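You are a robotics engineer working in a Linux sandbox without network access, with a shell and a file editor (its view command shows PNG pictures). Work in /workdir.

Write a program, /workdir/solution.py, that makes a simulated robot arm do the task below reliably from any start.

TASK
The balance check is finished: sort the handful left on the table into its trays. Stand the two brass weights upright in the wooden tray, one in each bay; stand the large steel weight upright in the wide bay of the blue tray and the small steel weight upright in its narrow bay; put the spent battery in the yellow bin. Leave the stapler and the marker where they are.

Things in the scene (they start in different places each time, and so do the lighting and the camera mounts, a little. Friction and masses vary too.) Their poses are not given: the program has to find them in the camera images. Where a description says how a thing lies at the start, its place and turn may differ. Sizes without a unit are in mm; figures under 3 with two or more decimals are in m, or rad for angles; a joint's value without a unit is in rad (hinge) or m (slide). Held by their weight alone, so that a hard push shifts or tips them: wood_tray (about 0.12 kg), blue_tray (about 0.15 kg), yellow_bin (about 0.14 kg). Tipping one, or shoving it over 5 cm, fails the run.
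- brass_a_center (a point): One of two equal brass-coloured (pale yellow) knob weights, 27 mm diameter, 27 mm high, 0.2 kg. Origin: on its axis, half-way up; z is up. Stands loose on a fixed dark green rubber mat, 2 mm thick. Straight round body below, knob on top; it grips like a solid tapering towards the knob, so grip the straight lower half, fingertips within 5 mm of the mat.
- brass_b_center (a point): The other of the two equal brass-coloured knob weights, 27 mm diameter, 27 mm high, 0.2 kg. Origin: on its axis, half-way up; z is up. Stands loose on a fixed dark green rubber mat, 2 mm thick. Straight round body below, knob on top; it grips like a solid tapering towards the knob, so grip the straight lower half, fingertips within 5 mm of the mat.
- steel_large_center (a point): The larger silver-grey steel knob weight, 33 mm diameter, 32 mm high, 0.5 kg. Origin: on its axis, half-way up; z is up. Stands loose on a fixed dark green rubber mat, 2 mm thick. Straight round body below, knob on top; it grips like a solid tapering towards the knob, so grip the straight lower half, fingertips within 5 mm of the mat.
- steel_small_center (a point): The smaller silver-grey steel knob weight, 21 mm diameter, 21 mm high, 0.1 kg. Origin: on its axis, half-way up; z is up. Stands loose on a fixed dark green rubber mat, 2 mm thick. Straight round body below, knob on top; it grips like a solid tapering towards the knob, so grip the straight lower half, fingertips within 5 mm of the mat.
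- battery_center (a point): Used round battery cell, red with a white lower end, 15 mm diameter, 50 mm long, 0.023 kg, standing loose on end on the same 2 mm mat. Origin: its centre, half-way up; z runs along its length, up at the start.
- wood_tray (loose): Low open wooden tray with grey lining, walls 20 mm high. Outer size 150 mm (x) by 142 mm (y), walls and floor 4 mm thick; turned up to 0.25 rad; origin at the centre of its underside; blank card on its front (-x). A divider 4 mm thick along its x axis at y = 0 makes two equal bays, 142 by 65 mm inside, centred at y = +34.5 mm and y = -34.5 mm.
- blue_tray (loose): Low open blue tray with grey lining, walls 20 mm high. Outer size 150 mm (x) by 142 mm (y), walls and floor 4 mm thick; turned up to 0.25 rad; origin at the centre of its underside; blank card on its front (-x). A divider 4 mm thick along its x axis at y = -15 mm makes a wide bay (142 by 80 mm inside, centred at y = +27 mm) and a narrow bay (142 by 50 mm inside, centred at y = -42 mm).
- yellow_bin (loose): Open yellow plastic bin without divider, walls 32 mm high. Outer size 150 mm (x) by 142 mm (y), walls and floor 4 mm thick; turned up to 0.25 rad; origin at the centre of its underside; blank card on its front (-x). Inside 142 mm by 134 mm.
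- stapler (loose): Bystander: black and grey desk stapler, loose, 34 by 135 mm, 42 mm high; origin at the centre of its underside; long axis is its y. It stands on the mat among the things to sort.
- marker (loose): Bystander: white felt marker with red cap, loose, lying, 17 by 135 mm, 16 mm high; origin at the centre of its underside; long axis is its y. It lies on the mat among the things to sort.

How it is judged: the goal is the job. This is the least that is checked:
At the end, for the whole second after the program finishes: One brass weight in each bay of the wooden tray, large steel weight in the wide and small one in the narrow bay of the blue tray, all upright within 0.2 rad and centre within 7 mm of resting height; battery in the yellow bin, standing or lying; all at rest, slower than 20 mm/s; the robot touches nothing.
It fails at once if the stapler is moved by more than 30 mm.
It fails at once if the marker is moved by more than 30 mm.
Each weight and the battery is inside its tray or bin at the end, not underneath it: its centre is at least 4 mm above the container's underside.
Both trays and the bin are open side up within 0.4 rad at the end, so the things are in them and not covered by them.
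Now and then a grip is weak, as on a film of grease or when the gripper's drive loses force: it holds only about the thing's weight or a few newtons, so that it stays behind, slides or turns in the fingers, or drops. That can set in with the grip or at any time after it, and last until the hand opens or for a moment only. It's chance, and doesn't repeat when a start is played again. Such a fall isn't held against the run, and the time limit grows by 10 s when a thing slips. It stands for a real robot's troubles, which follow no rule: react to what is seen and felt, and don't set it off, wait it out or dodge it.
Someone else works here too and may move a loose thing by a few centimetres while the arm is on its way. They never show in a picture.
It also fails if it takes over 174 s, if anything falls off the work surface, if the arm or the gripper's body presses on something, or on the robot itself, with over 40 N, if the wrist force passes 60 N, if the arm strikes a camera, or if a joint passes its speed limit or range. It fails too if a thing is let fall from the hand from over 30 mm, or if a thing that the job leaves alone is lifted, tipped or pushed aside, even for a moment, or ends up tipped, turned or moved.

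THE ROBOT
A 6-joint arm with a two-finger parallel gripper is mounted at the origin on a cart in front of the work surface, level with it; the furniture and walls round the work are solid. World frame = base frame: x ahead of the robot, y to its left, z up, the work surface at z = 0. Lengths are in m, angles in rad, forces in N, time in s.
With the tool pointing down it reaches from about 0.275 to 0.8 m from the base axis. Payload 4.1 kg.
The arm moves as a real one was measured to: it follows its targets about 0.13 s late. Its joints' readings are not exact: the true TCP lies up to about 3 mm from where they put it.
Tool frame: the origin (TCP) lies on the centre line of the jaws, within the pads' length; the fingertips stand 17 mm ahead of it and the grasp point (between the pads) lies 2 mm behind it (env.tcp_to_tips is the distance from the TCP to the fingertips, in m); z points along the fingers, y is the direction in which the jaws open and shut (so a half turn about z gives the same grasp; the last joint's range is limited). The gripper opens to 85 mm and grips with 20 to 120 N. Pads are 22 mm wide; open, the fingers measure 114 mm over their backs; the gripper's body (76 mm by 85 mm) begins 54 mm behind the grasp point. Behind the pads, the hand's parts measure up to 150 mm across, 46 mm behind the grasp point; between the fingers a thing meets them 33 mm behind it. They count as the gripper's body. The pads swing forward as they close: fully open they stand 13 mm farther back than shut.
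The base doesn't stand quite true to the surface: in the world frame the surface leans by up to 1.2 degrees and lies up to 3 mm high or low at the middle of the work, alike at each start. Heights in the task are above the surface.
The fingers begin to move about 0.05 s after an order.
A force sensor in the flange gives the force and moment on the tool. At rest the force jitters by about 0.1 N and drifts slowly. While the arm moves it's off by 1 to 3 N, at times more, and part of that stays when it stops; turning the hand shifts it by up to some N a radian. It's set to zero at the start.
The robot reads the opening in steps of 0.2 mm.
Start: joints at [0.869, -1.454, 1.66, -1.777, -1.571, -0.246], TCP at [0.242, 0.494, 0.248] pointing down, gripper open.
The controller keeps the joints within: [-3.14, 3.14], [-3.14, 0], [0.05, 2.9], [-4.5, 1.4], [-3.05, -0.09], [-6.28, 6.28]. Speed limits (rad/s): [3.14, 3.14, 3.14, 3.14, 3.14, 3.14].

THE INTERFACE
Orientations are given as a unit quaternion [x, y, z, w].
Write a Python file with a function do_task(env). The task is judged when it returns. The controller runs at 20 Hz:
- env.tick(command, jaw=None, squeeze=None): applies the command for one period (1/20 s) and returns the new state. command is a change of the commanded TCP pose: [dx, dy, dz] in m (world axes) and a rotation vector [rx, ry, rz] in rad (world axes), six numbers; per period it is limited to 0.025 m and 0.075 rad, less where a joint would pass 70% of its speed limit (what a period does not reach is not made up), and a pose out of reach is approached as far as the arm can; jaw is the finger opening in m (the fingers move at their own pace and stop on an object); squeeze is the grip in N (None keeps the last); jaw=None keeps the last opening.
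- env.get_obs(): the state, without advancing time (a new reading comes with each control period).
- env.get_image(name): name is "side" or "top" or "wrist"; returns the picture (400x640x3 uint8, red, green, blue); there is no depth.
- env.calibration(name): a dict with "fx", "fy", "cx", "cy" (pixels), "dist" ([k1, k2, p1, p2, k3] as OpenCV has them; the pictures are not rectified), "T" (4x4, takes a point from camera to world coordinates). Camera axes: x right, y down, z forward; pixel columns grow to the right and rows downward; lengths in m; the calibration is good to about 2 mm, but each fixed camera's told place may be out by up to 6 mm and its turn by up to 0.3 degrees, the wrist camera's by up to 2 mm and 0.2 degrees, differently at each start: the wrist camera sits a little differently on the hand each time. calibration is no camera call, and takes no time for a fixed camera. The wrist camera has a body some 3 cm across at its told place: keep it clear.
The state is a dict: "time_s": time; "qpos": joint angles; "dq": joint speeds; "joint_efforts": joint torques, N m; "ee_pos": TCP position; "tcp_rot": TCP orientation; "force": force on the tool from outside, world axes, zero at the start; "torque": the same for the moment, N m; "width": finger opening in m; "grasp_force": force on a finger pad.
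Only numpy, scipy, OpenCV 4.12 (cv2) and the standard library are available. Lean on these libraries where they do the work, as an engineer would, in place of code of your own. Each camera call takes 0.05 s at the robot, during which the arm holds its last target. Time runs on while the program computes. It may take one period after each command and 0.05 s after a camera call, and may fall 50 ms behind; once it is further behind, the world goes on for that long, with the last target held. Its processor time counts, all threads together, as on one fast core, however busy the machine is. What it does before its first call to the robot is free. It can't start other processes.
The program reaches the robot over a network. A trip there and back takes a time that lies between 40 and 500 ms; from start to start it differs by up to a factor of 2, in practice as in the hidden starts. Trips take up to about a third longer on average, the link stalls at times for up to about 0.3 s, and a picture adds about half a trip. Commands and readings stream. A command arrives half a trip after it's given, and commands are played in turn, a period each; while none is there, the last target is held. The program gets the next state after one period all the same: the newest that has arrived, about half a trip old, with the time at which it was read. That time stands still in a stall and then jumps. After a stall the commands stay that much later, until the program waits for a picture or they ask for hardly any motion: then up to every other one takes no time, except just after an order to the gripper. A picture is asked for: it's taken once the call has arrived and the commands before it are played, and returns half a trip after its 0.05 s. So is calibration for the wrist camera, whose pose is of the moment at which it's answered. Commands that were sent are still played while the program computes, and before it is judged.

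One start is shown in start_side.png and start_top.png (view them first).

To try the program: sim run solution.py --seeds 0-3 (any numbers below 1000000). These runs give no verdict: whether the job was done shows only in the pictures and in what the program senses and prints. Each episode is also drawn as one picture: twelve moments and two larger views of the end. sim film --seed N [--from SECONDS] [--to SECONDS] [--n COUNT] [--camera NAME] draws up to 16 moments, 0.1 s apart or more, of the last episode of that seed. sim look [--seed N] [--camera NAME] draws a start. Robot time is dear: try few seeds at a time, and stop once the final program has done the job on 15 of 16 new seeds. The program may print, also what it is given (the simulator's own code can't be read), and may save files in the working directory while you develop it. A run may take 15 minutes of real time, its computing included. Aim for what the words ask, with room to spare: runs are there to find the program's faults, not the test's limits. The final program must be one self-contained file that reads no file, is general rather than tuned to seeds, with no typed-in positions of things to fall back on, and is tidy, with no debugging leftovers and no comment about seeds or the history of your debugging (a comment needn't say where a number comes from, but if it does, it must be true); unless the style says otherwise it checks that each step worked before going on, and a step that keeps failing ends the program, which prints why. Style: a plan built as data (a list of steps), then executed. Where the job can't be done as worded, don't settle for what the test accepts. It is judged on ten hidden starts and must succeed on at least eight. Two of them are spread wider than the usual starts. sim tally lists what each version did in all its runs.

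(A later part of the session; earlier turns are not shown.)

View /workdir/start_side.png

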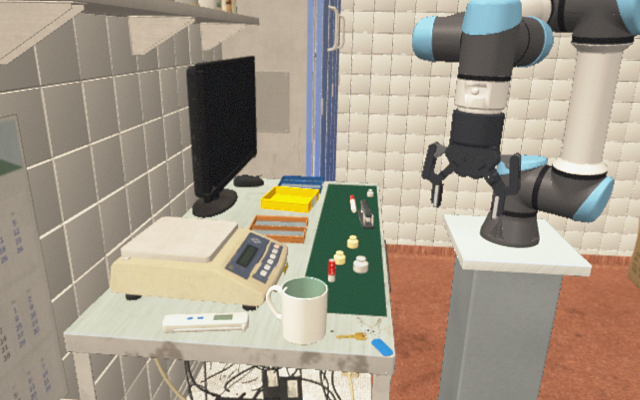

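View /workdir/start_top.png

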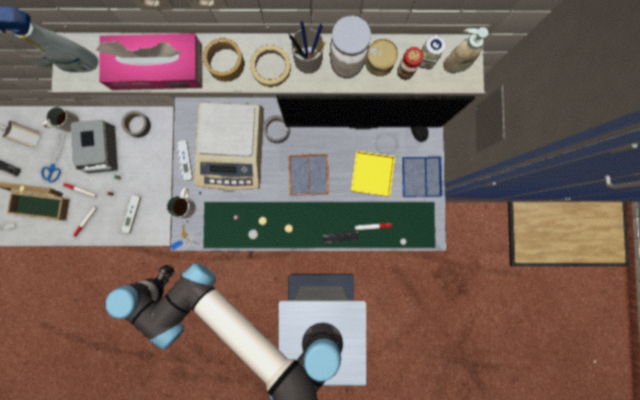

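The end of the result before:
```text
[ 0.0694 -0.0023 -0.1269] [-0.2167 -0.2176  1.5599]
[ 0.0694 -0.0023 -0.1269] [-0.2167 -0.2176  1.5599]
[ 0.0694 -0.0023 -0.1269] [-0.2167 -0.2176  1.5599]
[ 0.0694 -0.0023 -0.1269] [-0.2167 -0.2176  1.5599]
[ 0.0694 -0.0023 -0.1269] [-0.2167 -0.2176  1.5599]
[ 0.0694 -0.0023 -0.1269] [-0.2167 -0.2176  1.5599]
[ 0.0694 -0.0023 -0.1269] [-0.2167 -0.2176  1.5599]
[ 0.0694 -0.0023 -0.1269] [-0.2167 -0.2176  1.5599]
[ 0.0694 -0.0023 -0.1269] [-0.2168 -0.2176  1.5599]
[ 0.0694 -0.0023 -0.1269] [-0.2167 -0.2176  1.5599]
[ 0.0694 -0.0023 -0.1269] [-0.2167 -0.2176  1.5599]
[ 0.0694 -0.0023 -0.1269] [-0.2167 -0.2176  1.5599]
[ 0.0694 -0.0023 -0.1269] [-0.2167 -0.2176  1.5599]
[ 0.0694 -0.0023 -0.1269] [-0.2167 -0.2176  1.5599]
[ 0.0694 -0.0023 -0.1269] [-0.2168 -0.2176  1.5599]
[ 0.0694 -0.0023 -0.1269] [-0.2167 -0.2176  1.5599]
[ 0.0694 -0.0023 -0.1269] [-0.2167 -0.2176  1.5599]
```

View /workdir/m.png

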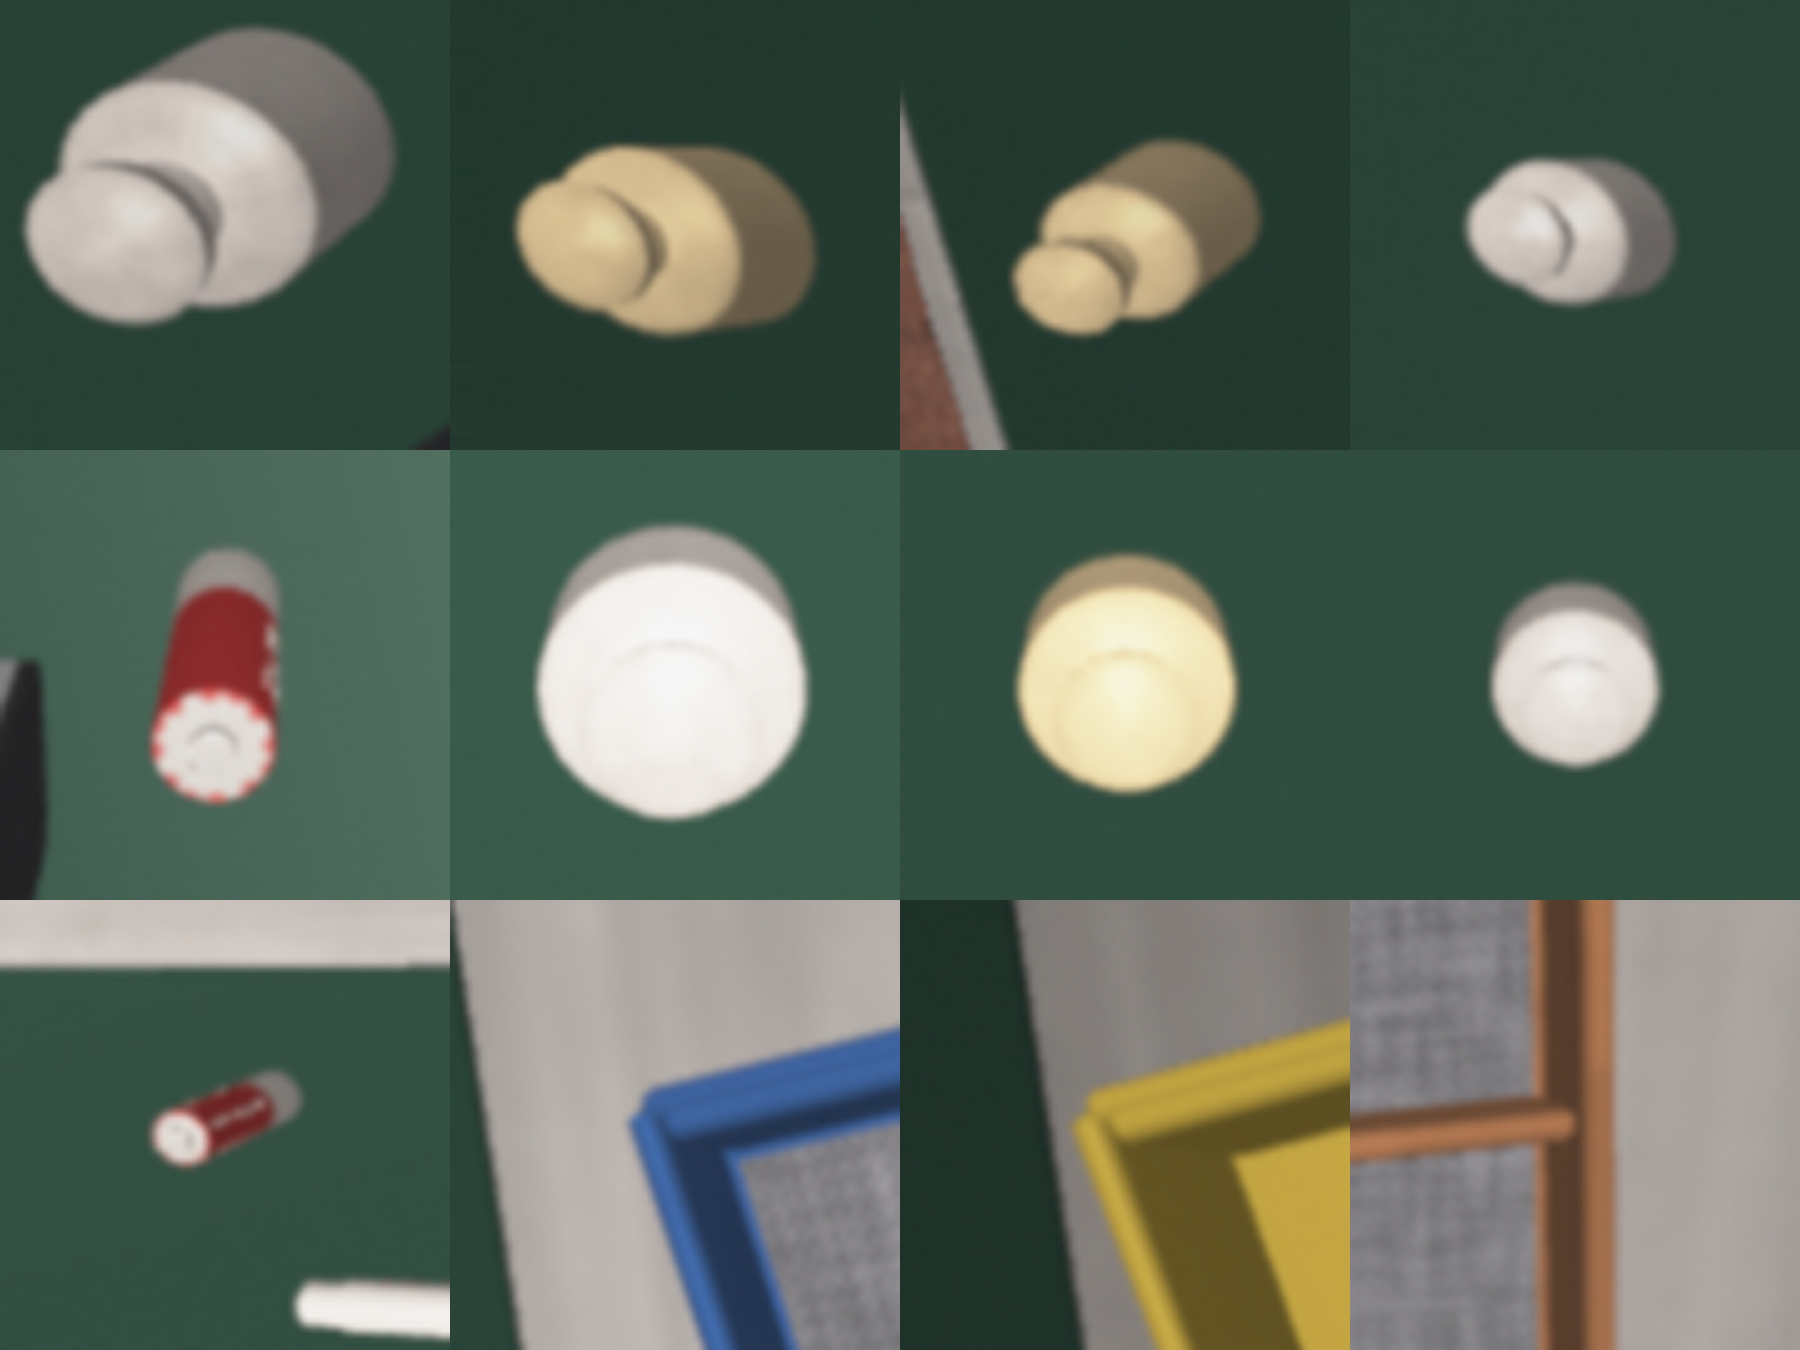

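```bash
cd /workdir; cat > dev/prof.py <<'E'
import pickle,cv2,numpy as np
from scipy.optimize import least_squares
np.set_printoptions(precision=4,suppress=True)
t,D,l=pickle.load(open('data/p1.pkl','rb'))
def proj(c,P):
    T=np.linalg.inv(c['T']);K=np.array([[c['fx'],0,c['cx']],[0,c['fy'],c['cy']],[0,0,1]])
    return cv2.projectPoints(P.reshape(-1,3),cv2.Rodrigues(T[:3,:3])[0],T[:3,3],K,c['dist'])[0].reshape(*P.shape[:-1],2)
def z0(x,y): return -.0014+.0205*(x-.38)-.002*(y-.1)
th=np.linspace(0,2*np.pi,64,endpoint=False)
def hull(c,p,rings):
    P=np.concatenate([np.c_[r*np.cos(th),r*np.sin(th),h+0*th] for h,r in rings])+p
    return cv2.convexHull(proj(c,P).astype(np.float32))
for nm,xy,d,H in (('big',(.478,.04),.033,.032),('brass',(.42,-.03),.027,.027),('brass2',(.395,-.185),.027,.027),('small',(.455,-.213),.021,.021),('bat',(.485,.33),.015,.05)):
    obs=[]
    for i,(tag,im,c,o) in enumerate(D):
        u=proj(c,np.array([[*xy,H/2]]))[0]
        if not(40<u[0]<600 and 30<u[1]<(300 if u[0]<150 else 250)):continue
        r=cv2.resize(im[...,0],None,fx=4,fy=4,interpolation=cv2.INTER_CUBIC)
        n,lab,st,_=cv2.connectedComponentsWithStats((r>(95 if nm=='bat' else 75)).astype(np.uint8))
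        k=lab[int(u[1]*4),int(u[0]*4)]
        if k==0 or st[k,4]>16*5000:continue
        cs=cv2.findContours((lab==k).astype(np.uint8),0,1)[0][0]
        h=(cv2.convexHull(cs)[:,0]+.5)/4-.5
        obs.append((i,c,h))
    def res(p):
        rings=[(0,p[3]),(p[4]*H,p[3]),(p[5]*H,p[6]*d),(H,.1*d)]
        return np.array([cv2.pointPolygonTest(hl,tuple(map(float,q)),True)+p[7] for i,c,h in obs for hl in [hull(c,p[:3],rings)] for q in h])
    s=least_squares(res,[*xy,z0(*xy),d/2,.6,.9,.3,.3],diff_step=1e-2,x_scale=[1e-3]*4+[.05]*3+[.3],loss='soft_l1',f_scale=.3)
    print(nm,[o[0] for o in obs],s.x,z0(*s.x[:2]),res(s.x).std())
E
python3 dev/prof.py
```

```text
big [3, 4, 5, 6, 13, 14, 15, 16] [0.4771 0.0359 0.005  0.0166 0.4365 0.854  0.3241 0.814 ] 0.0007193221559421654 0.7615503417240754
brass [5, 6, 15, 16] [ 0.4217 -0.0325  0.0058  0.0133  0.4669  0.937   0.2676  1.0374] -0.0002808803291862456 0.6349996973978353
brass2 [7, 8, 15, 16] [ 0.3949 -0.1868  0.0005  0.0135  0.5519  0.842   0.3322  0.8499] -0.0005212261210343768 0.5386235077188565
small [7, 8, 9, 15, 16] [ 0.4578 -0.216   0.0045  0.0104  0.4683  0.9543  0.2666  0.9231] 0.0008272241916529764 0.6845154064310536
bat [0, 1, 2, 15] [ 0.4826  0.3298  0.0047  0.0079  0.8624  0.9207  0.4974 -0.113 ] 0.00024298617022499588 0.8092672221178361
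```

```bash
cd /workdir; cat > dev/head.py <<'E'
"""Sort four balance weights and a spent battery into their trays.

The top camera gives the mat and the containers; the wrist camera finds each
thing by matching the outline of its model to the picture's edges.  The job is
the list PLAN, run by `execute`.  Every step checks its result; a step that
fails sends its thing back to be found and picked again.
"""
from dataclasses import dataclass, replace
from functools import cached_property

import cv2
import numpy as np
from scipy.ndimage import map_coordinates
from scipy.optimize import least_squares
from scipy.spatial.transform import Rotation

cv2.setNumThreads(1)

UP = np.array([0.0, 0.0, 1.0])
MAT = 0.002                 # thickness of the mat
WALL = 0.004                # thickness of a container's walls and floor
LIP = 0.0015                # how far a container's rim stands out
HALF_BOX = np.array([0.075, 0.071])


class StepFailed(Exception):
    """A step did not have its effect; it may be tried again."""


# --------------------------------------------------------------------- models

@dataclass(frozen=True)
class Round:
    """A body of revolution: a knob weight or the battery."""
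    colour: str
    diameter: float
    height: float
    profile: tuple          # rings, as shares of (height, radius)
    colour_share: float     # share of the silhouette that shows the colour
    tips: float             # height of the fingertips over its foot when gripped

    @cached_property
    def cloud(self):
        angle = np.linspace(0, 2 * np.pi, 32, endpoint=False)
        circle = np.c_[np.cos(angle), np.sin(angle)] * self.diameter / 2
        return np.vstack([np.c_[circle * r, np.full(32, (h - 0.5) * self.height)]
                          for h, r in self.profile])


@dataclass(frozen=True)
class Box:
    """An open container; its bays are given as (centre y, width)."""
    colour: str
    height: float
    bays: dict
    colour_share = 0.0

    @cached_property
    def cloud(self):
        corners = np.array([[1, 1], [1, -1], [-1, -1], [-1, 1]])
        return np.vstack([np.c_[corners * HALF_BOX, np.zeros(4)],
                          np.c_[corners * (HALF_BOX + LIP), np.full(4, self.height)]])


KNOBBED = ((0, 1), (0.55, 1), (0.9, 0.62), (1, 0.2))
BRASS = Round("brass", 0.027, 0.027, KNOBBED, 0.6, 0.002)
THINGS = {
    "brass weight 1": BRASS,
    "brass weight 2": BRASS,
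    "large steel weight": Round("grey", 0.033, 0.032, KNOBBED, 0.6, 0.002),
    "battery": Round("red", 0.015, 0.050, ((0, 1), (0.97, 1), (1, 0.3)), 0.15, 0.012),
    "small steel weight": Round("grey", 0.021, 0.021, KNOBBED, 0.6, 0.002),
}
BOXES = {
    "wooden tray": Box("wood", 0.020, {"left": (0.0345, 0.065), "right": (-0.0345, 0.065)}),
    "blue tray": Box("blue", 0.020, {"wide": (0.027, 0.080), "narrow": (-0.042, 0.050)}),
    "yellow bin": Box("yellow", 0.032, {"whole": (0.0, 0.134)}),
}

# OpenCV HSV bounds (hue 0..180) in a white-balanced picture.
COLOURS = {
    "mat": [((55, 45, 15), (95, 255, 200))],
    "grey": [((0, 0, 65), (180, 36, 255))],
    "brass": [((14, 37, 65), (34, 135, 255))],
    "red": [((0, 110, 45), (6, 255, 255)), ((170, 110, 45), (180, 255, 255))],
    "wood": [((5, 75, 45), (18, 255, 255))],
    "blue": [((100, 90, 35), (120, 255, 255))],
    "yellow": [((20, 120, 50), (36, 255, 255))],
}


@dataclass(frozen=True)
class Pose:
    """Where a model is, and how well its outline matched there (0..1)."""
    pos: np.ndarray
    rot: Rotation = Rotation.identity()
    score: float = 0.0

    @property
    def axis(self):
        return self.rot.apply(UP)

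    @property
    def upright(self):
        return self.axis[2] > 0.9

    def to_world(self, points):
        return np.asarray(points) @ self.rot.as_matrix().T + self.pos

    def to_local(self, points):
        return (np.asarray(points) - self.pos) @ self.rot.as_matrix()


def turn(yaw):
    return Rotation.from_rotvec(UP * yaw)


def heading(vector):
    return np.arctan2(vector[1], vector[0])


def lying(yaw):
    """Orientation of a round thing on its side, its top end towards `yaw`."""
    return turn(yaw) * Rotation.from_rotvec([0, np.pi / 2, 0])


# --------------------------------------------------------------------- vision

DIRECTIONS = 16             # edge directions told apart in the outline search
FAINT_EDGE = 4.0            # grey levels per pixel below which an edge counts less


class View:
    """A rectified, white-balanced picture with its camera."""

    def __init__(self, image, calibration, camera_to_world, gains=None):
        c = calibration
        lens = np.array([[c["fx"], 0, c["cx"]], [0, c["fy"], c["cy"]], [0, 0, 1]])
        image = cv2.undistort(image, lens, np.asarray(c["dist"], float))
        self.gains = self.white_balance(image) if gains is None else gains
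        self.image = cv2.transform(image, np.diag(self.gains))
        self.hsv = cv2.cvtColor(cv2.GaussianBlur(self.image, (0, 0), 0.6), cv2.COLOR_RGB2HSV)
        self.matrix = lens @ np.linalg.inv(camera_to_world)[:3]
        self.eye = camera_to_world[:3, 3]
        self._edges = {}

    @staticmethod
    def white_balance(image):
        """Channel gains that make the pale surfaces in the picture neutral."""
        pale = cv2.inRange(cv2.cvtColor(image, cv2.COLOR_RGB2HSV), (0, 0, 110), (180, 55, 245))
        tint = np.median(image[pale > 0] / image[pale > 0].mean(1, keepdims=True), axis=0)
        return 1 / tint

    def project(self, points):
        h = np.asarray(points) @ self.matrix[:, :3].T + self.matrix[:, 3]
        return h[..., :2] / h[..., 2:]

    def sees(self, pixels, margin=0):
        size = np.array(self.image.shape[1::-1])
        return np.all((pixels >= margin) & (pixels <= size - 1 - margin), axis=-1)

    def lookup(self, layer, points):
        """Values of a picture-sized array at world points; 0 outside the picture."""
        pixels = np.moveaxis(self.project(points), -1, 0)
        return map_coordinates(layer, pixels[::-1], order=0)

    def mask(self, colour):
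        return np.max([cv2.inRange(self.hsv, *bounds) for bounds in COLOURS[colour]], axis=0)

    def edges(self, model):
        """Edge strength (0..255) per outward direction, and the model's colour mask.

        A container's outline is the edge of its colour; a round thing's
        outline may show as any contrast, whatever it stands on.
        """
        key = model.colour if isinstance(model, Box) else None
        if key not in self._edges:
            source = self.mask(key)[..., None] if key else self.image
            smooth = cv2.GaussianBlur(source.astype(np.float32), (0, 0), 1.5 if key else 0.8)
            gx = cv2.Sobel(smooth, -1, 1, 0, scale=1 / 8)
            gy = cv2.Sobel(smooth, -1, 0, 1, scale=1 / 8)
            angles = np.arange(DIRECTIONS) * 2 * np.pi / DIRECTIONS
            if key:
                layers = [cv2.addWeighted(gx, -4 * np.cos(a), gy, -4 * np.sin(a), 0, dtype=cv2.CV_8U)
                          for a in angles]
            else:
                xx, xy, yy = (cv2.transform(p, np.full((1, 3), 1 / 3))
                              for p in (gx * gx, gx * gy, gy * gy))
                size = cv2.sqrt(xx + yy) + 1e-3
                gain = 255 / (size * np.maximum(cv2.dilate(size, np.ones((3, 3))), FAINT_EDGE))
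                even, odd = (xx - yy) * gain, 2 * xy * gain
                layers = 2 * [cv2.addWeighted(even, np.cos(2 * a), odd, np.sin(2 * a), 0, dtype=cv2.CV_8U)
                              for a in angles[:DIRECTIONS // 2]]
            self._edges[key] = np.stack(layers)
        return self._edges[key]

    def outline(self, model, pose, count=48):
        """Evenly spaced silhouette points: in the world, in pixels, and their normals."""
        points = pose.to_world(model.cloud)
        pixels = self.project(points)
        hull = cv2.convexHull(pixels.astype(np.float32), returnPoints=False)[:, 0]
        hull = np.r_[hull, hull[0]]
        sides = np.diff(pixels[hull], axis=0)
        lengths = np.hypot(*sides.T)
        ends = np.cumsum(lengths)
        along = (np.arange(count) + 0.5) / count * ends[-1]
        side = np.searchsorted(ends, along)
        back = ((ends[side] - along) / lengths[side])[:, None]
        points = points[hull[side]] * back + points[hull[side + 1]] * (1 - back)
        normals = sides[side, ::-1] * [1, -1] / lengths[side, None]
        return points, self.project(points), normals

    def silhouette(self, model, pose):
        return self.outline(model, pose)[1].round().astype(np.int32)


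def direction_index(normals):
    return np.round(heading(normals.T) * DIRECTIONS / (2 * np.pi)).astype(int) % DIRECTIONS


def search(view, model, guesses, reach, taken=()):
    """Slide the outline up to `reach` around each guessed pose; return the best match.

    `taken` lists (model, pose) of other things, whose pixels are left out.
    """
    edges, colour = view.edges(model), view.mask(model.colour)
    for other in taken:
        cv2.fillConvexPoly(colour, view.silhouette(*other), 0)
    rows, columns = colour.shape
    layers = np.concatenate([edges, colour[None]])
    layers[:, [0, -1]] = layers[:, :, [0, -1]] = 0
    layers = layers.ravel()

    def mean_at(layer, pixels, shifts):
        pixels = pixels.round().astype(np.int32)
        column = np.clip(pixels[:, :1] + shifts[0], 0, columns - 1)
        row = np.clip(pixels[:, 1:] + shifts[1], 0, rows - 1) + np.reshape(layer, (-1, 1)) * rows
        return layers[row[:, :, None] * columns + column[:, None]].mean(0, dtype=np.float32) / 255

    best = replace(guesses[0], score=0.0)
    for guess in guesses:
        centre = view.project(guess.pos)
        if not view.sees(centre, margin=-30):
            continue
        _, pixels, normals = view.outline(model, guess)
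        per_metre = (view.project(guess.pos + 1e-3 * np.eye(3)[:2]) - centre).T / 1e-3
        spans = np.ceil(np.abs(per_metre).sum(1) * reach).astype(int)
        shifts = [np.arange(-s, s + 1, 2 if isinstance(model, Box) else 1) for s in spans]
        score = mean_at(direction_index(normals), pixels, shifts)
        if model.colour_share and score.max() > best.score:
            middle = pixels.mean(0)
            inner = middle + (pixels[::2] - middle) * np.tile([[0.3], [0.7]], (len(pixels) // 4, 1))
            score *= np.minimum(mean_at(DIRECTIONS, inner, shifts) / model.colour_share, 1)
        row, column = np.unravel_index(score.argmax(), score.shape)
        if score[row, column] > best.score:
            offset = np.linalg.solve(per_metre, [shifts[0][column], shifts[1][row]])
            best = Pose(guess.pos + np.r_[offset, 0], guess.rot, float(score[row, column]))
    return best


def refine(views, model, pose, free_height=False):
    """Fit position and heading (and height, if asked) to the edges near the outline."""
    steps = np.arange(-3, 3.01, 0.25)
    stiffness = np.array([0, 0, 30 if free_height else 1e5, 1.0])

    def moved(delta):
        return replace(pose, pos=pose.pos + delta[:3], rot=turn(delta[3]) * pose.rot)

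    for _ in range(3):
        matches = []
        for view in views:
            points, pixels, normals = view.outline(model, pose)
            probes = pixels[:, None] + normals[:, None] * steps[:, None]
            layer = np.broadcast_to(direction_index(normals)[:, None], probes.shape[:2])
            strength = map_coordinates(view.edges(model), [layer, probes[..., 1], probes[..., 0]],
                                       order=1, output=float) * np.exp(-steps ** 2 / 30)
            peak = strength.max(1, keepdims=True)
            weight = np.maximum(strength - 0.6 * peak, 0) + 1e-9
            targets = pixels + normals * (weight @ steps / weight.sum(1))[:, None]
            found = peak[:, 0] > 100
            matches.append((view, pose.to_local(points[found]), targets[found], normals[found]))

        def misfit(delta):
            trial = moved(delta)
            return np.concatenate([delta * stiffness] + [
                np.sum((view.project(trial.to_world(local)) - targets) * normals, axis=1)
                for view, local, targets, normals in matches])

        pose = moved(least_squares(misfit, np.zeros(4), x_scale=[1e-3, 1e-3, 1e-3, 0.05],
                                   loss="soft_l1", f_scale=0.5, max_nfev=6).x)
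    return pose


def grid(low, high, step):
    """Centres of square cells covering a rectangle, as an array (nx, ny, 2)."""
    axes = [np.linspace(a, b, 2 * max(1, int(np.ceil((b - a) / step - 1e-6))) + 1)[1::2]
            for a, b in zip(low, high)]
    return np.stack(np.meshgrid(*axes, indexing="ij"), axis=-1)
E
cat > dev/t1.py <<'E'
import sys,pickle,time;sys.path.insert(0,'dev')
from head import *
np.set_printoptions(precision=4,suppress=True)
top,D,l=pickle.load(open('data/p1.pkl','rb'))
def z0(p): return -.0014+.0205*(p[0]-.38)-.002*(p[1]-.1)
g=View(D[15][1],D[15][2],D[15][2]['T']).gains;print(g)
V=[View(im,c,c['T'],g) for _,im,c,o in D]
t=time.time();V[15].edges(BRASS);print(time.time()-t)
for n,m in THINGS.items():
  for v in V[15:]:
    t=time.time()
    p=search(v,m,[Pose(np.r_[q,m.height/2]) for q in grid((.35,-.42),(.52,.44),.04).reshape(-1,2)],.02)
    print(n,p.pos,p.score,time.time()-t)
tv=View(top[0],top[1],top[1]['T'])
for n,m in BOXES.items():
    t=time.time()
    p=search(tv,m,[Pose(np.r_[q,0],turn(a)) for q in grid((.55,-.42),(.75,.44),.2).reshape(-1,2) for a in np.arange(-.3,.31,.06)],.1)
    p=refine([tv],m,p)
    print(n,p.pos,p.rot.as_rotvec(),p.score,time.time()-t)
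    for i,v in enumerate(V):
        t=time.time()
        q=search(v,m,[Pose(np.r_[p.pos[:2],z0(p.pos)-.002],turn(a)*p.rot) for a in np.arange(-.2,.21,.04)],.06)
        if q.score>.25:
            q=refine([v],m,q,True);print('   ',i,q.pos,q.rot.as_rotvec()[2].round(3),round(q.score,2),'dz %.4f'%(q.pos[2]-z0(q.pos)+.002),round(time.time()-t,3))
for n,xy in zip(THINGS,((.42,-.03),(.395,-.185),(.478,.04),(.485,.33),(.455,-.213))):
    m=THINGS[n];vs=[];print(n)
    for i,v in enumerate(V):
        t=time.time()
        q=search(v,m,[Pose(np.r_[xy,z0(xy)+m.height/2])],.012)
        if q.score>.5:
            q=refine([v],m,q);q2=refine([v],m,q,True);vs.append(v);qq=q;print('   ',i,q.pos,round(q.score,2),'dz %.4f'%(q2.pos[2]-q.pos[2]),round(time.time()-t,3))
    print('  all',refine(vs,m,qq,True).pos-[0,0,qq.pos[2]],' survey',refine(V[15:],m,qq,True).pos-[0,0,qq.pos[2]])
E
python3 dev/t1.py
```

```text
[0.9657 1.0036 1.0333]
0.031062841415405273
brass weight 1 [ 0.3947 -0.1861  0.0135] 0.8838235139846802 0.028888702392578125
brass weight 1 [ 0.3931 -0.1858  0.0135] 0.8995097875595093 0.03386855125427246
brass weight 2 [ 0.3947 -0.1861  0.0135] 0.8838235139846802 0.024146318435668945
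brass weight 2 [ 0.3931 -0.1858  0.0135] 0.8995097875595093 0.020734071731567383
large steel weight [0.4748 0.0369 0.016 ] 0.8782679438591003 0.025582313537597656
large steel weight [0.4733 0.0388 0.016 ] 0.8320261836051941 0.02141857147216797
battery [0.4789 0.3324 0.025 ] 0.7602941393852234 0.029824018478393555
battery [0.4072 0.2031 0.025 ] 0.3060457408428192 0.023695945739746094
small steel weight [ 0.4573 -0.2158  0.0105] 0.8662581443786621 0.02629256248474121
small steel weight [ 0.4544 -0.215   0.0105] 0.8810457587242126 0.022370576858520508
wooden tray [0.6238 0.1042 0.    ] [0.     0.     0.1186] 0.261274516582489 0.022361278533935547
    0 [ 0.629   0.0985 -0.0065] 0.107 0.39 dz -0.0082 0.014
    3 [0.6242 0.1039 0.0007] 0.109 0.69 dz -0.0009 0.026
    4 [0.6247 0.1037 0.0007] 0.111 0.27 dz -0.0009 0.025
    13 [ 0.6237  0.1037 -0.0032] 0.111 0.59 dz -0.0048 0.022
    14 [0.6231 0.1037 0.    ] 0.113 0.51 dz -0.0016 0.024
    15 [ 0.6229  0.1051 -0.0018] 0.117 0.65 dz -0.0034 0.014
    16 [ 0.6209  0.1107 -0.0056] 0.115 0.56 dz -0.0071 0.018
blue tray [ 0.6346 -0.2649  0.    ] [0.     0.     0.2064] 0.3982025980949402 0.02379465103149414
    7 [ 0.6352 -0.2677  0.0014] 0.216 0.6 dz -0.0012 0.021
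    8 [ 0.6375 -0.2689 -0.0023] 0.216 0.25 dz -0.0049 0.026
    9 [ 0.6338 -0.2667 -0.0018] 0.218 0.51 dz -0.0043 0.02
    10 [ 0.6317 -0.2674  0.0039] 0.221 0.48 dz 0.0014 0.023
    15 [ 0.636  -0.2754 -0.0103] 0.215 0.39 dz -0.0129 0.016
    16 [ 0.6337 -0.2653  0.0018] 0.22 0.59 dz -0.0007 0.015
yellow bin [ 0.6293 -0.089  -0.    ] [0.     0.     0.2319] 0.835049033164978 0.023012638092041016
    3 [ 0.6287 -0.0921  0.0021] 0.242 0.35 dz 0.0001 0.02
    5 [ 0.5964 -0.0996  0.0013] 0.24 0.33 dz -0.0001 0.021
    11 [ 0.6267 -0.091   0.0034] 0.246 0.52 dz 0.0013 0.021
    12 [ 0.6268 -0.0914  0.0034] 0.248 0.47 dz 0.0014 0.024
    15 [ 0.6302 -0.093  -0.0055] 0.244 0.56 dz -0.0076 0.017
    16 [ 0.6274 -0.0882 -0.0025] 0.258 0.62 dz -0.0045 0.019
brass weight 1
    5 [ 0.4217 -0.0345  0.0132] 0.9 dz -0.0034 0.024
    6 [ 0.4219 -0.0342  0.0132] 0.92 dz 0.0013 0.02
    11 [ 0.4187 -0.0345  0.0132] 0.86 dz 0.0048 0.022
    13 [ 0.4195 -0.0358  0.0132] 0.69 dz 0.0047 0.024
    14 [ 0.4189 -0.0369  0.0132] 0.77 dz 0.0057 0.024
    15 [ 0.4197 -0.0333  0.0132] 0.88 dz -0.0110 0.014
    16 [ 0.4176 -0.0317  0.0132] 0.85 dz 0.0024 0.013
  all [ 0.4215 -0.0337  0.0028]  survey [ 0.4192 -0.0329  0.0026]
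brass weight 2
    7 [ 0.3947 -0.187   0.013 ] 0.89 dz 0.0005 0.012
    8 [ 0.3947 -0.1871  0.013 ] 0.81 dz 0.0020 0.011
    11 [ 0.3929 -0.1893  0.013 ] 0.84 dz 0.0060 0.012
    15 [ 0.3948 -0.1864  0.013 ] 0.9 dz 0.0016 0.013
    16 [ 0.3916 -0.1855  0.013 ] 0.87 dz -0.0156 0.013
  all [ 0.3955 -0.1864  0.003 ]  survey [ 0.3944 -0.1856  0.0016]
large steel weight
    3 [0.4772 0.0351 0.0167] 0.91 dz 0.0000 0.011
    4 [0.4774 0.035  0.0167] 0.93 dz 0.0014 0.01
    5 [0.4776 0.036  0.0167] 0.88 dz -0.0039 0.013
    6 [0.4775 0.036  0.0167] 0.91 dz 0.0004 0.012
    11 [0.4744 0.0358 0.0167] 0.83 dz 0.0066 0.013
    13 [0.4754 0.0337 0.0167] 0.83 dz 0.0033 0.013
    14 [0.475  0.0337 0.0167] 0.8 dz 0.0053 0.013
    15 [0.4744 0.0361 0.0167] 0.88 dz -0.0156 0.014
    16 [0.473  0.0381 0.0167] 0.86 dz 0.0029 0.012
  all [0.4766 0.0358 0.0027]  survey [0.4742 0.0364 0.0029]
battery
    0 [0.4823 0.3295 0.0253] 0.64 dz -0.0363 0.013
    1 [0.4825 0.3292 0.0253] 0.69 dz -0.0070 0.013
    2 [0.4827 0.3292 0.0253] 0.72 dz -0.0066 0.013
    15 [0.4794 0.3312 0.0253] 0.77 dz -0.0093 0.014
  all [0.4823 0.3298 0.0017]  survey [ 0.4773  0.3366 -0.0093]
small steel weight
    7 [ 0.4578 -0.2173  0.0113] 0.87 dz -0.0085 0.014
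    8 [ 0.458  -0.2169  0.0113] 0.87 dz -0.0001 0.012
    9 [ 0.4554 -0.2169  0.0113] 0.87 dz 0.0073 0.012
    10 [ 0.455  -0.2165  0.0113] 0.61 dz 0.0014 0.012
    12 [ 0.4557 -0.2183  0.0113] 0.67 dz 0.0137 0.013
    15 [ 0.4576 -0.2158  0.0113] 0.87 dz 0.0038 0.013
    16 [ 0.4545 -0.2153  0.0113] 0.86 dz -0.0261 0.013
  all [ 0.4576 -0.2163  0.0025]  survey [ 0.4568 -0.2152  0.0012]
```

```bash
cd /workdir; cat > dev/t2.py <<'E'
exec(open('dev/t1.py').read().split("t=time.time();V[15]")[0])
tv=View(top[0],top[1],top[1]['T']);print(tv.gains)
P={'wooden tray':Pose(np.array([.6235,.1037,.0016]),turn(.111)),'blue tray':Pose(np.array([.6335,-.267,.0026]),turn(.218)),'yellow bin':Pose(np.array([.6268,-.091,.002]),turn(.246))}
rows=[]
for n,ii in zip(P,((13,14),(9,10),(11,12))):
    m=BOXES[n];r=[]
    for v in [tv,V[15]]+[V[i] for i in ii]:
        px=v.outline(m,P[n])[1];c=px.mean(0);s=int(np.ptp(px,axis=0).max()*1.2);k=480/s
        M=np.array([[k,0,240-k*c[0]],[0,k,240-k*c[1]]])
        im=v.image[...,::-1].copy();im[v.mask(m.colour)>0]//=2;im[v.mask(m.colour)>0,1]+=127
        o=cv2.warpAffine(im,M,(480,480),flags=cv2.INTER_NEAREST)
        for p in px@M[:,:2].T+M[:,2]:cv2.circle(o,tuple(p.round().astype(int)),2,(0,0,255),-1)
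        r.append(o)
    rows.append(np.hstack(r))
cv2.imwrite('m.png',np.vstack(rows))
E
python3 dev/t2.py
```

View /workdir/m.png

```text
[0.9657 1.0036 1.0333]
[0.9495 0.996  1.0616]
```

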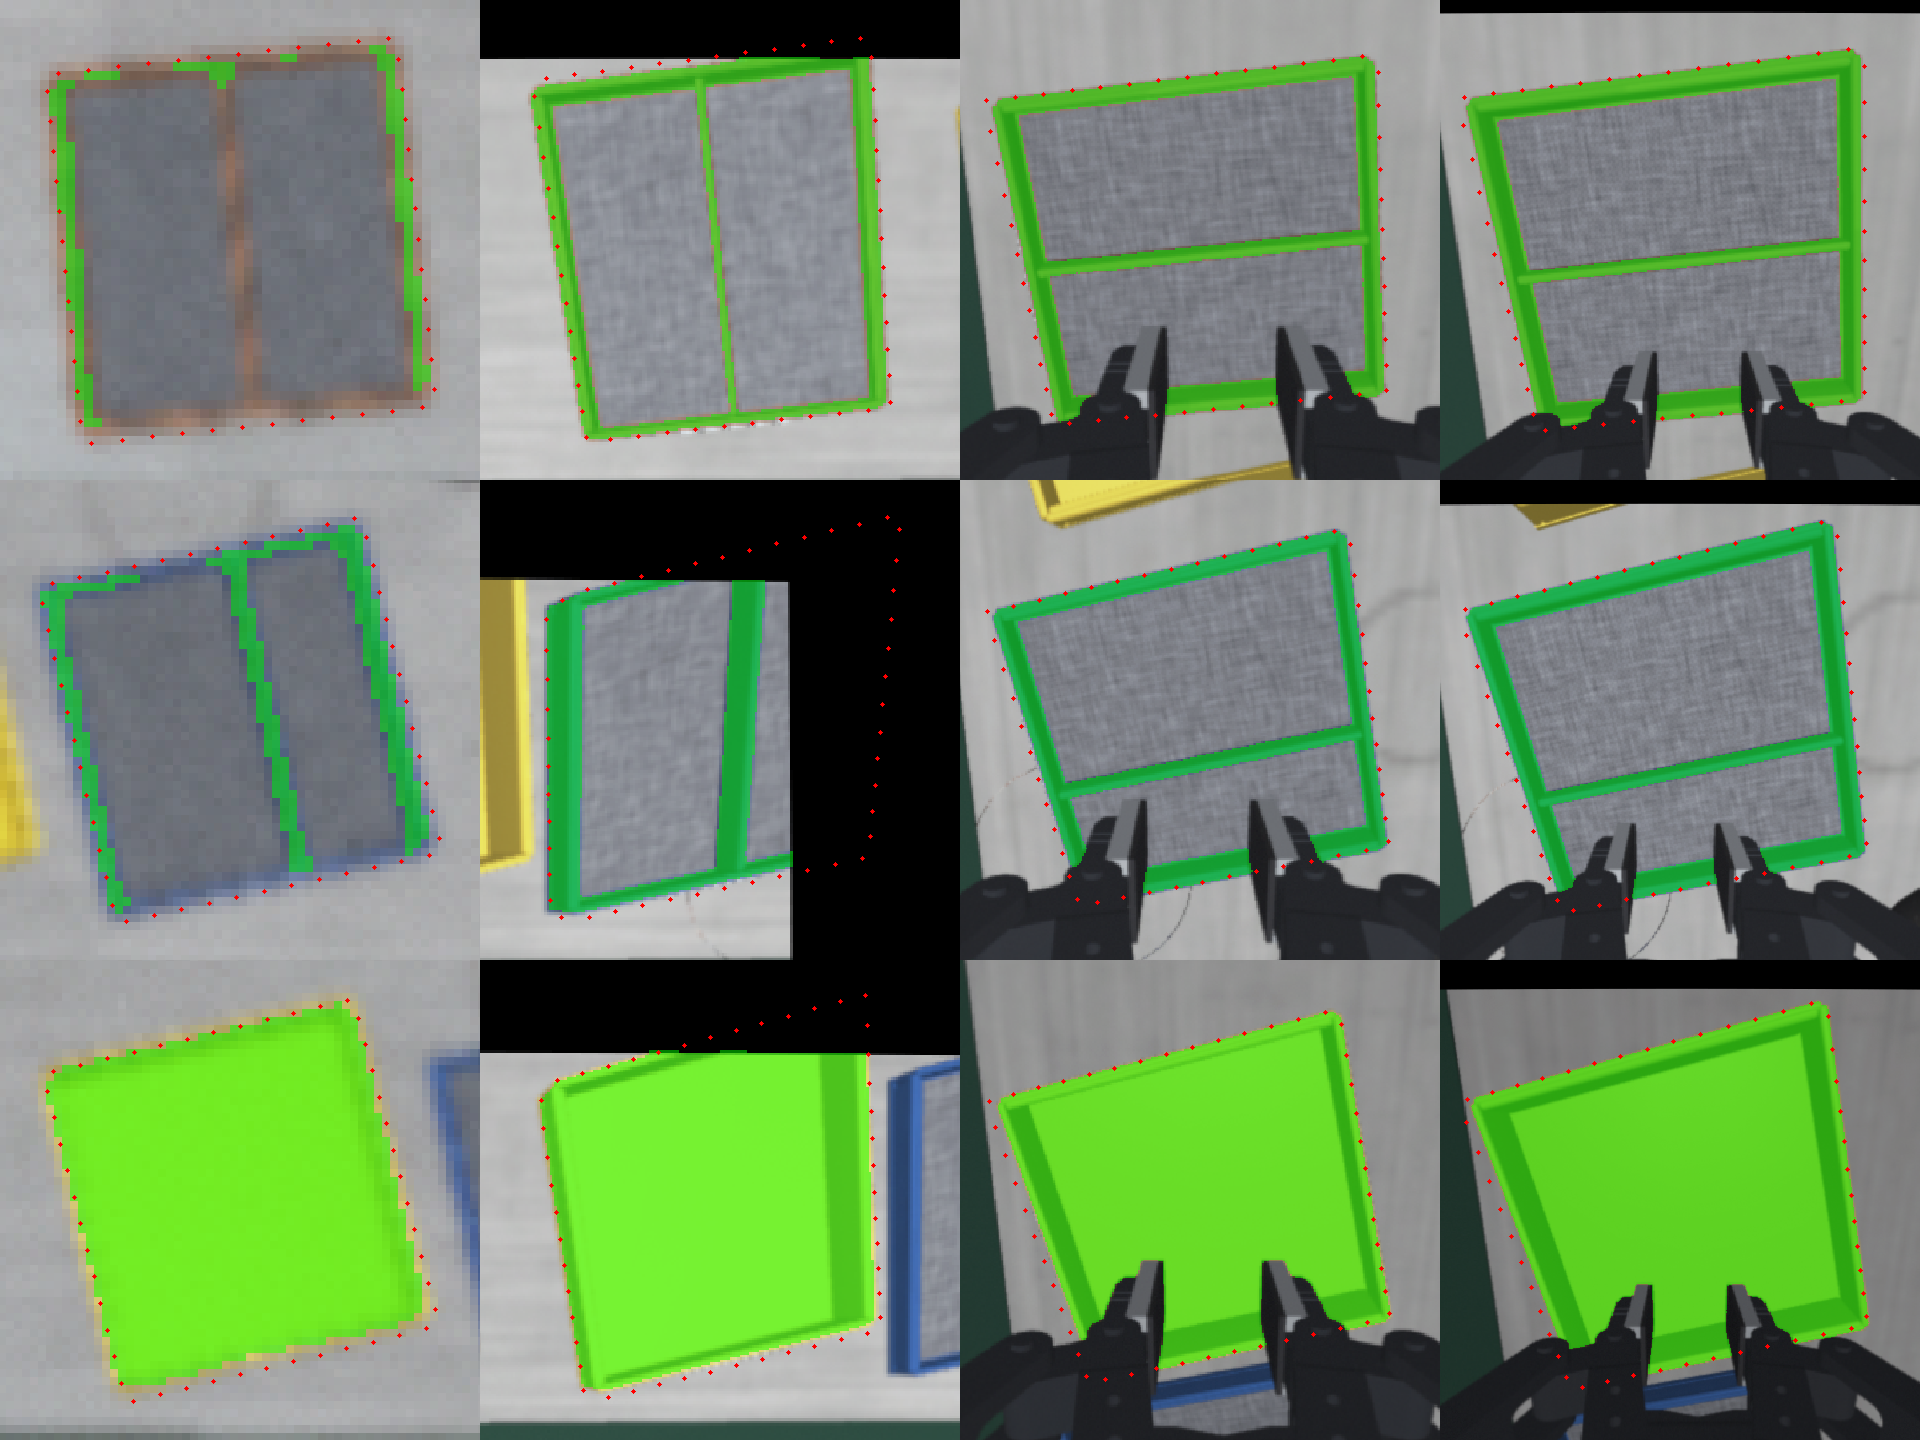

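```bash
cd /workdir; cat > dev/t3.py <<'E'
exec(open('dev/t1.py').read().split("t=time.time();V[15]")[0])
m=BOXES['yellow bin'];p=Pose(np.array([.6268,-.091,.002]),turn(.246));v=V[12]
print(v.project(p.to_world(m.cloud)));print(v.outline(m,p)[1].round().T)
im=v.image[...,::-1].copy()
for q in v.outline(m,p)[1]:cv2.circle(im,tuple(q.round().astype(int)),1,(0,0,255),-1)
cv2.imwrite('m.png',cv2.resize(im,None,fx=2,fy=2))
E
python3 dev/t3.py
```

View /workdir/m.png

```text
[0.9657 1.0036 1.0333]
[[405.7313  31.4015]
 [438.0516 248.8028]
 [235.7739 294.0871]
 [164.0463  97.7419]
 [428.4836   9.2087]
 [462.2164 273.1198]
 [222.0652 325.2945]
 [130.5824  92.0451]]
[[430. 434. 437. 440. 443. 446. 449. 452. 454. 457. 459. 461. 449. 426.
  403. 381. 359. 337. 315. 294. 273. 252. 231. 218. 212. 204. 197. 190.
  182. 174. 165. 156. 147. 137. 138. 158. 178. 199. 220. 241. 262. 284.
  305. 327. 349. 372. 394. 417.]
 [ 23.  50.  76. 100. 124. 147. 168. 189. 210. 229. 248. 266. 276. 281.
  286. 291. 296. 300. 305. 310. 314. 319. 323. 316. 298. 280. 262. 242.
  222. 201. 180. 157. 133. 109.  90.  84.  79.  73.  67.  61.  55.  50.
   43.  37.  31.  25.  19.  12.]]
```

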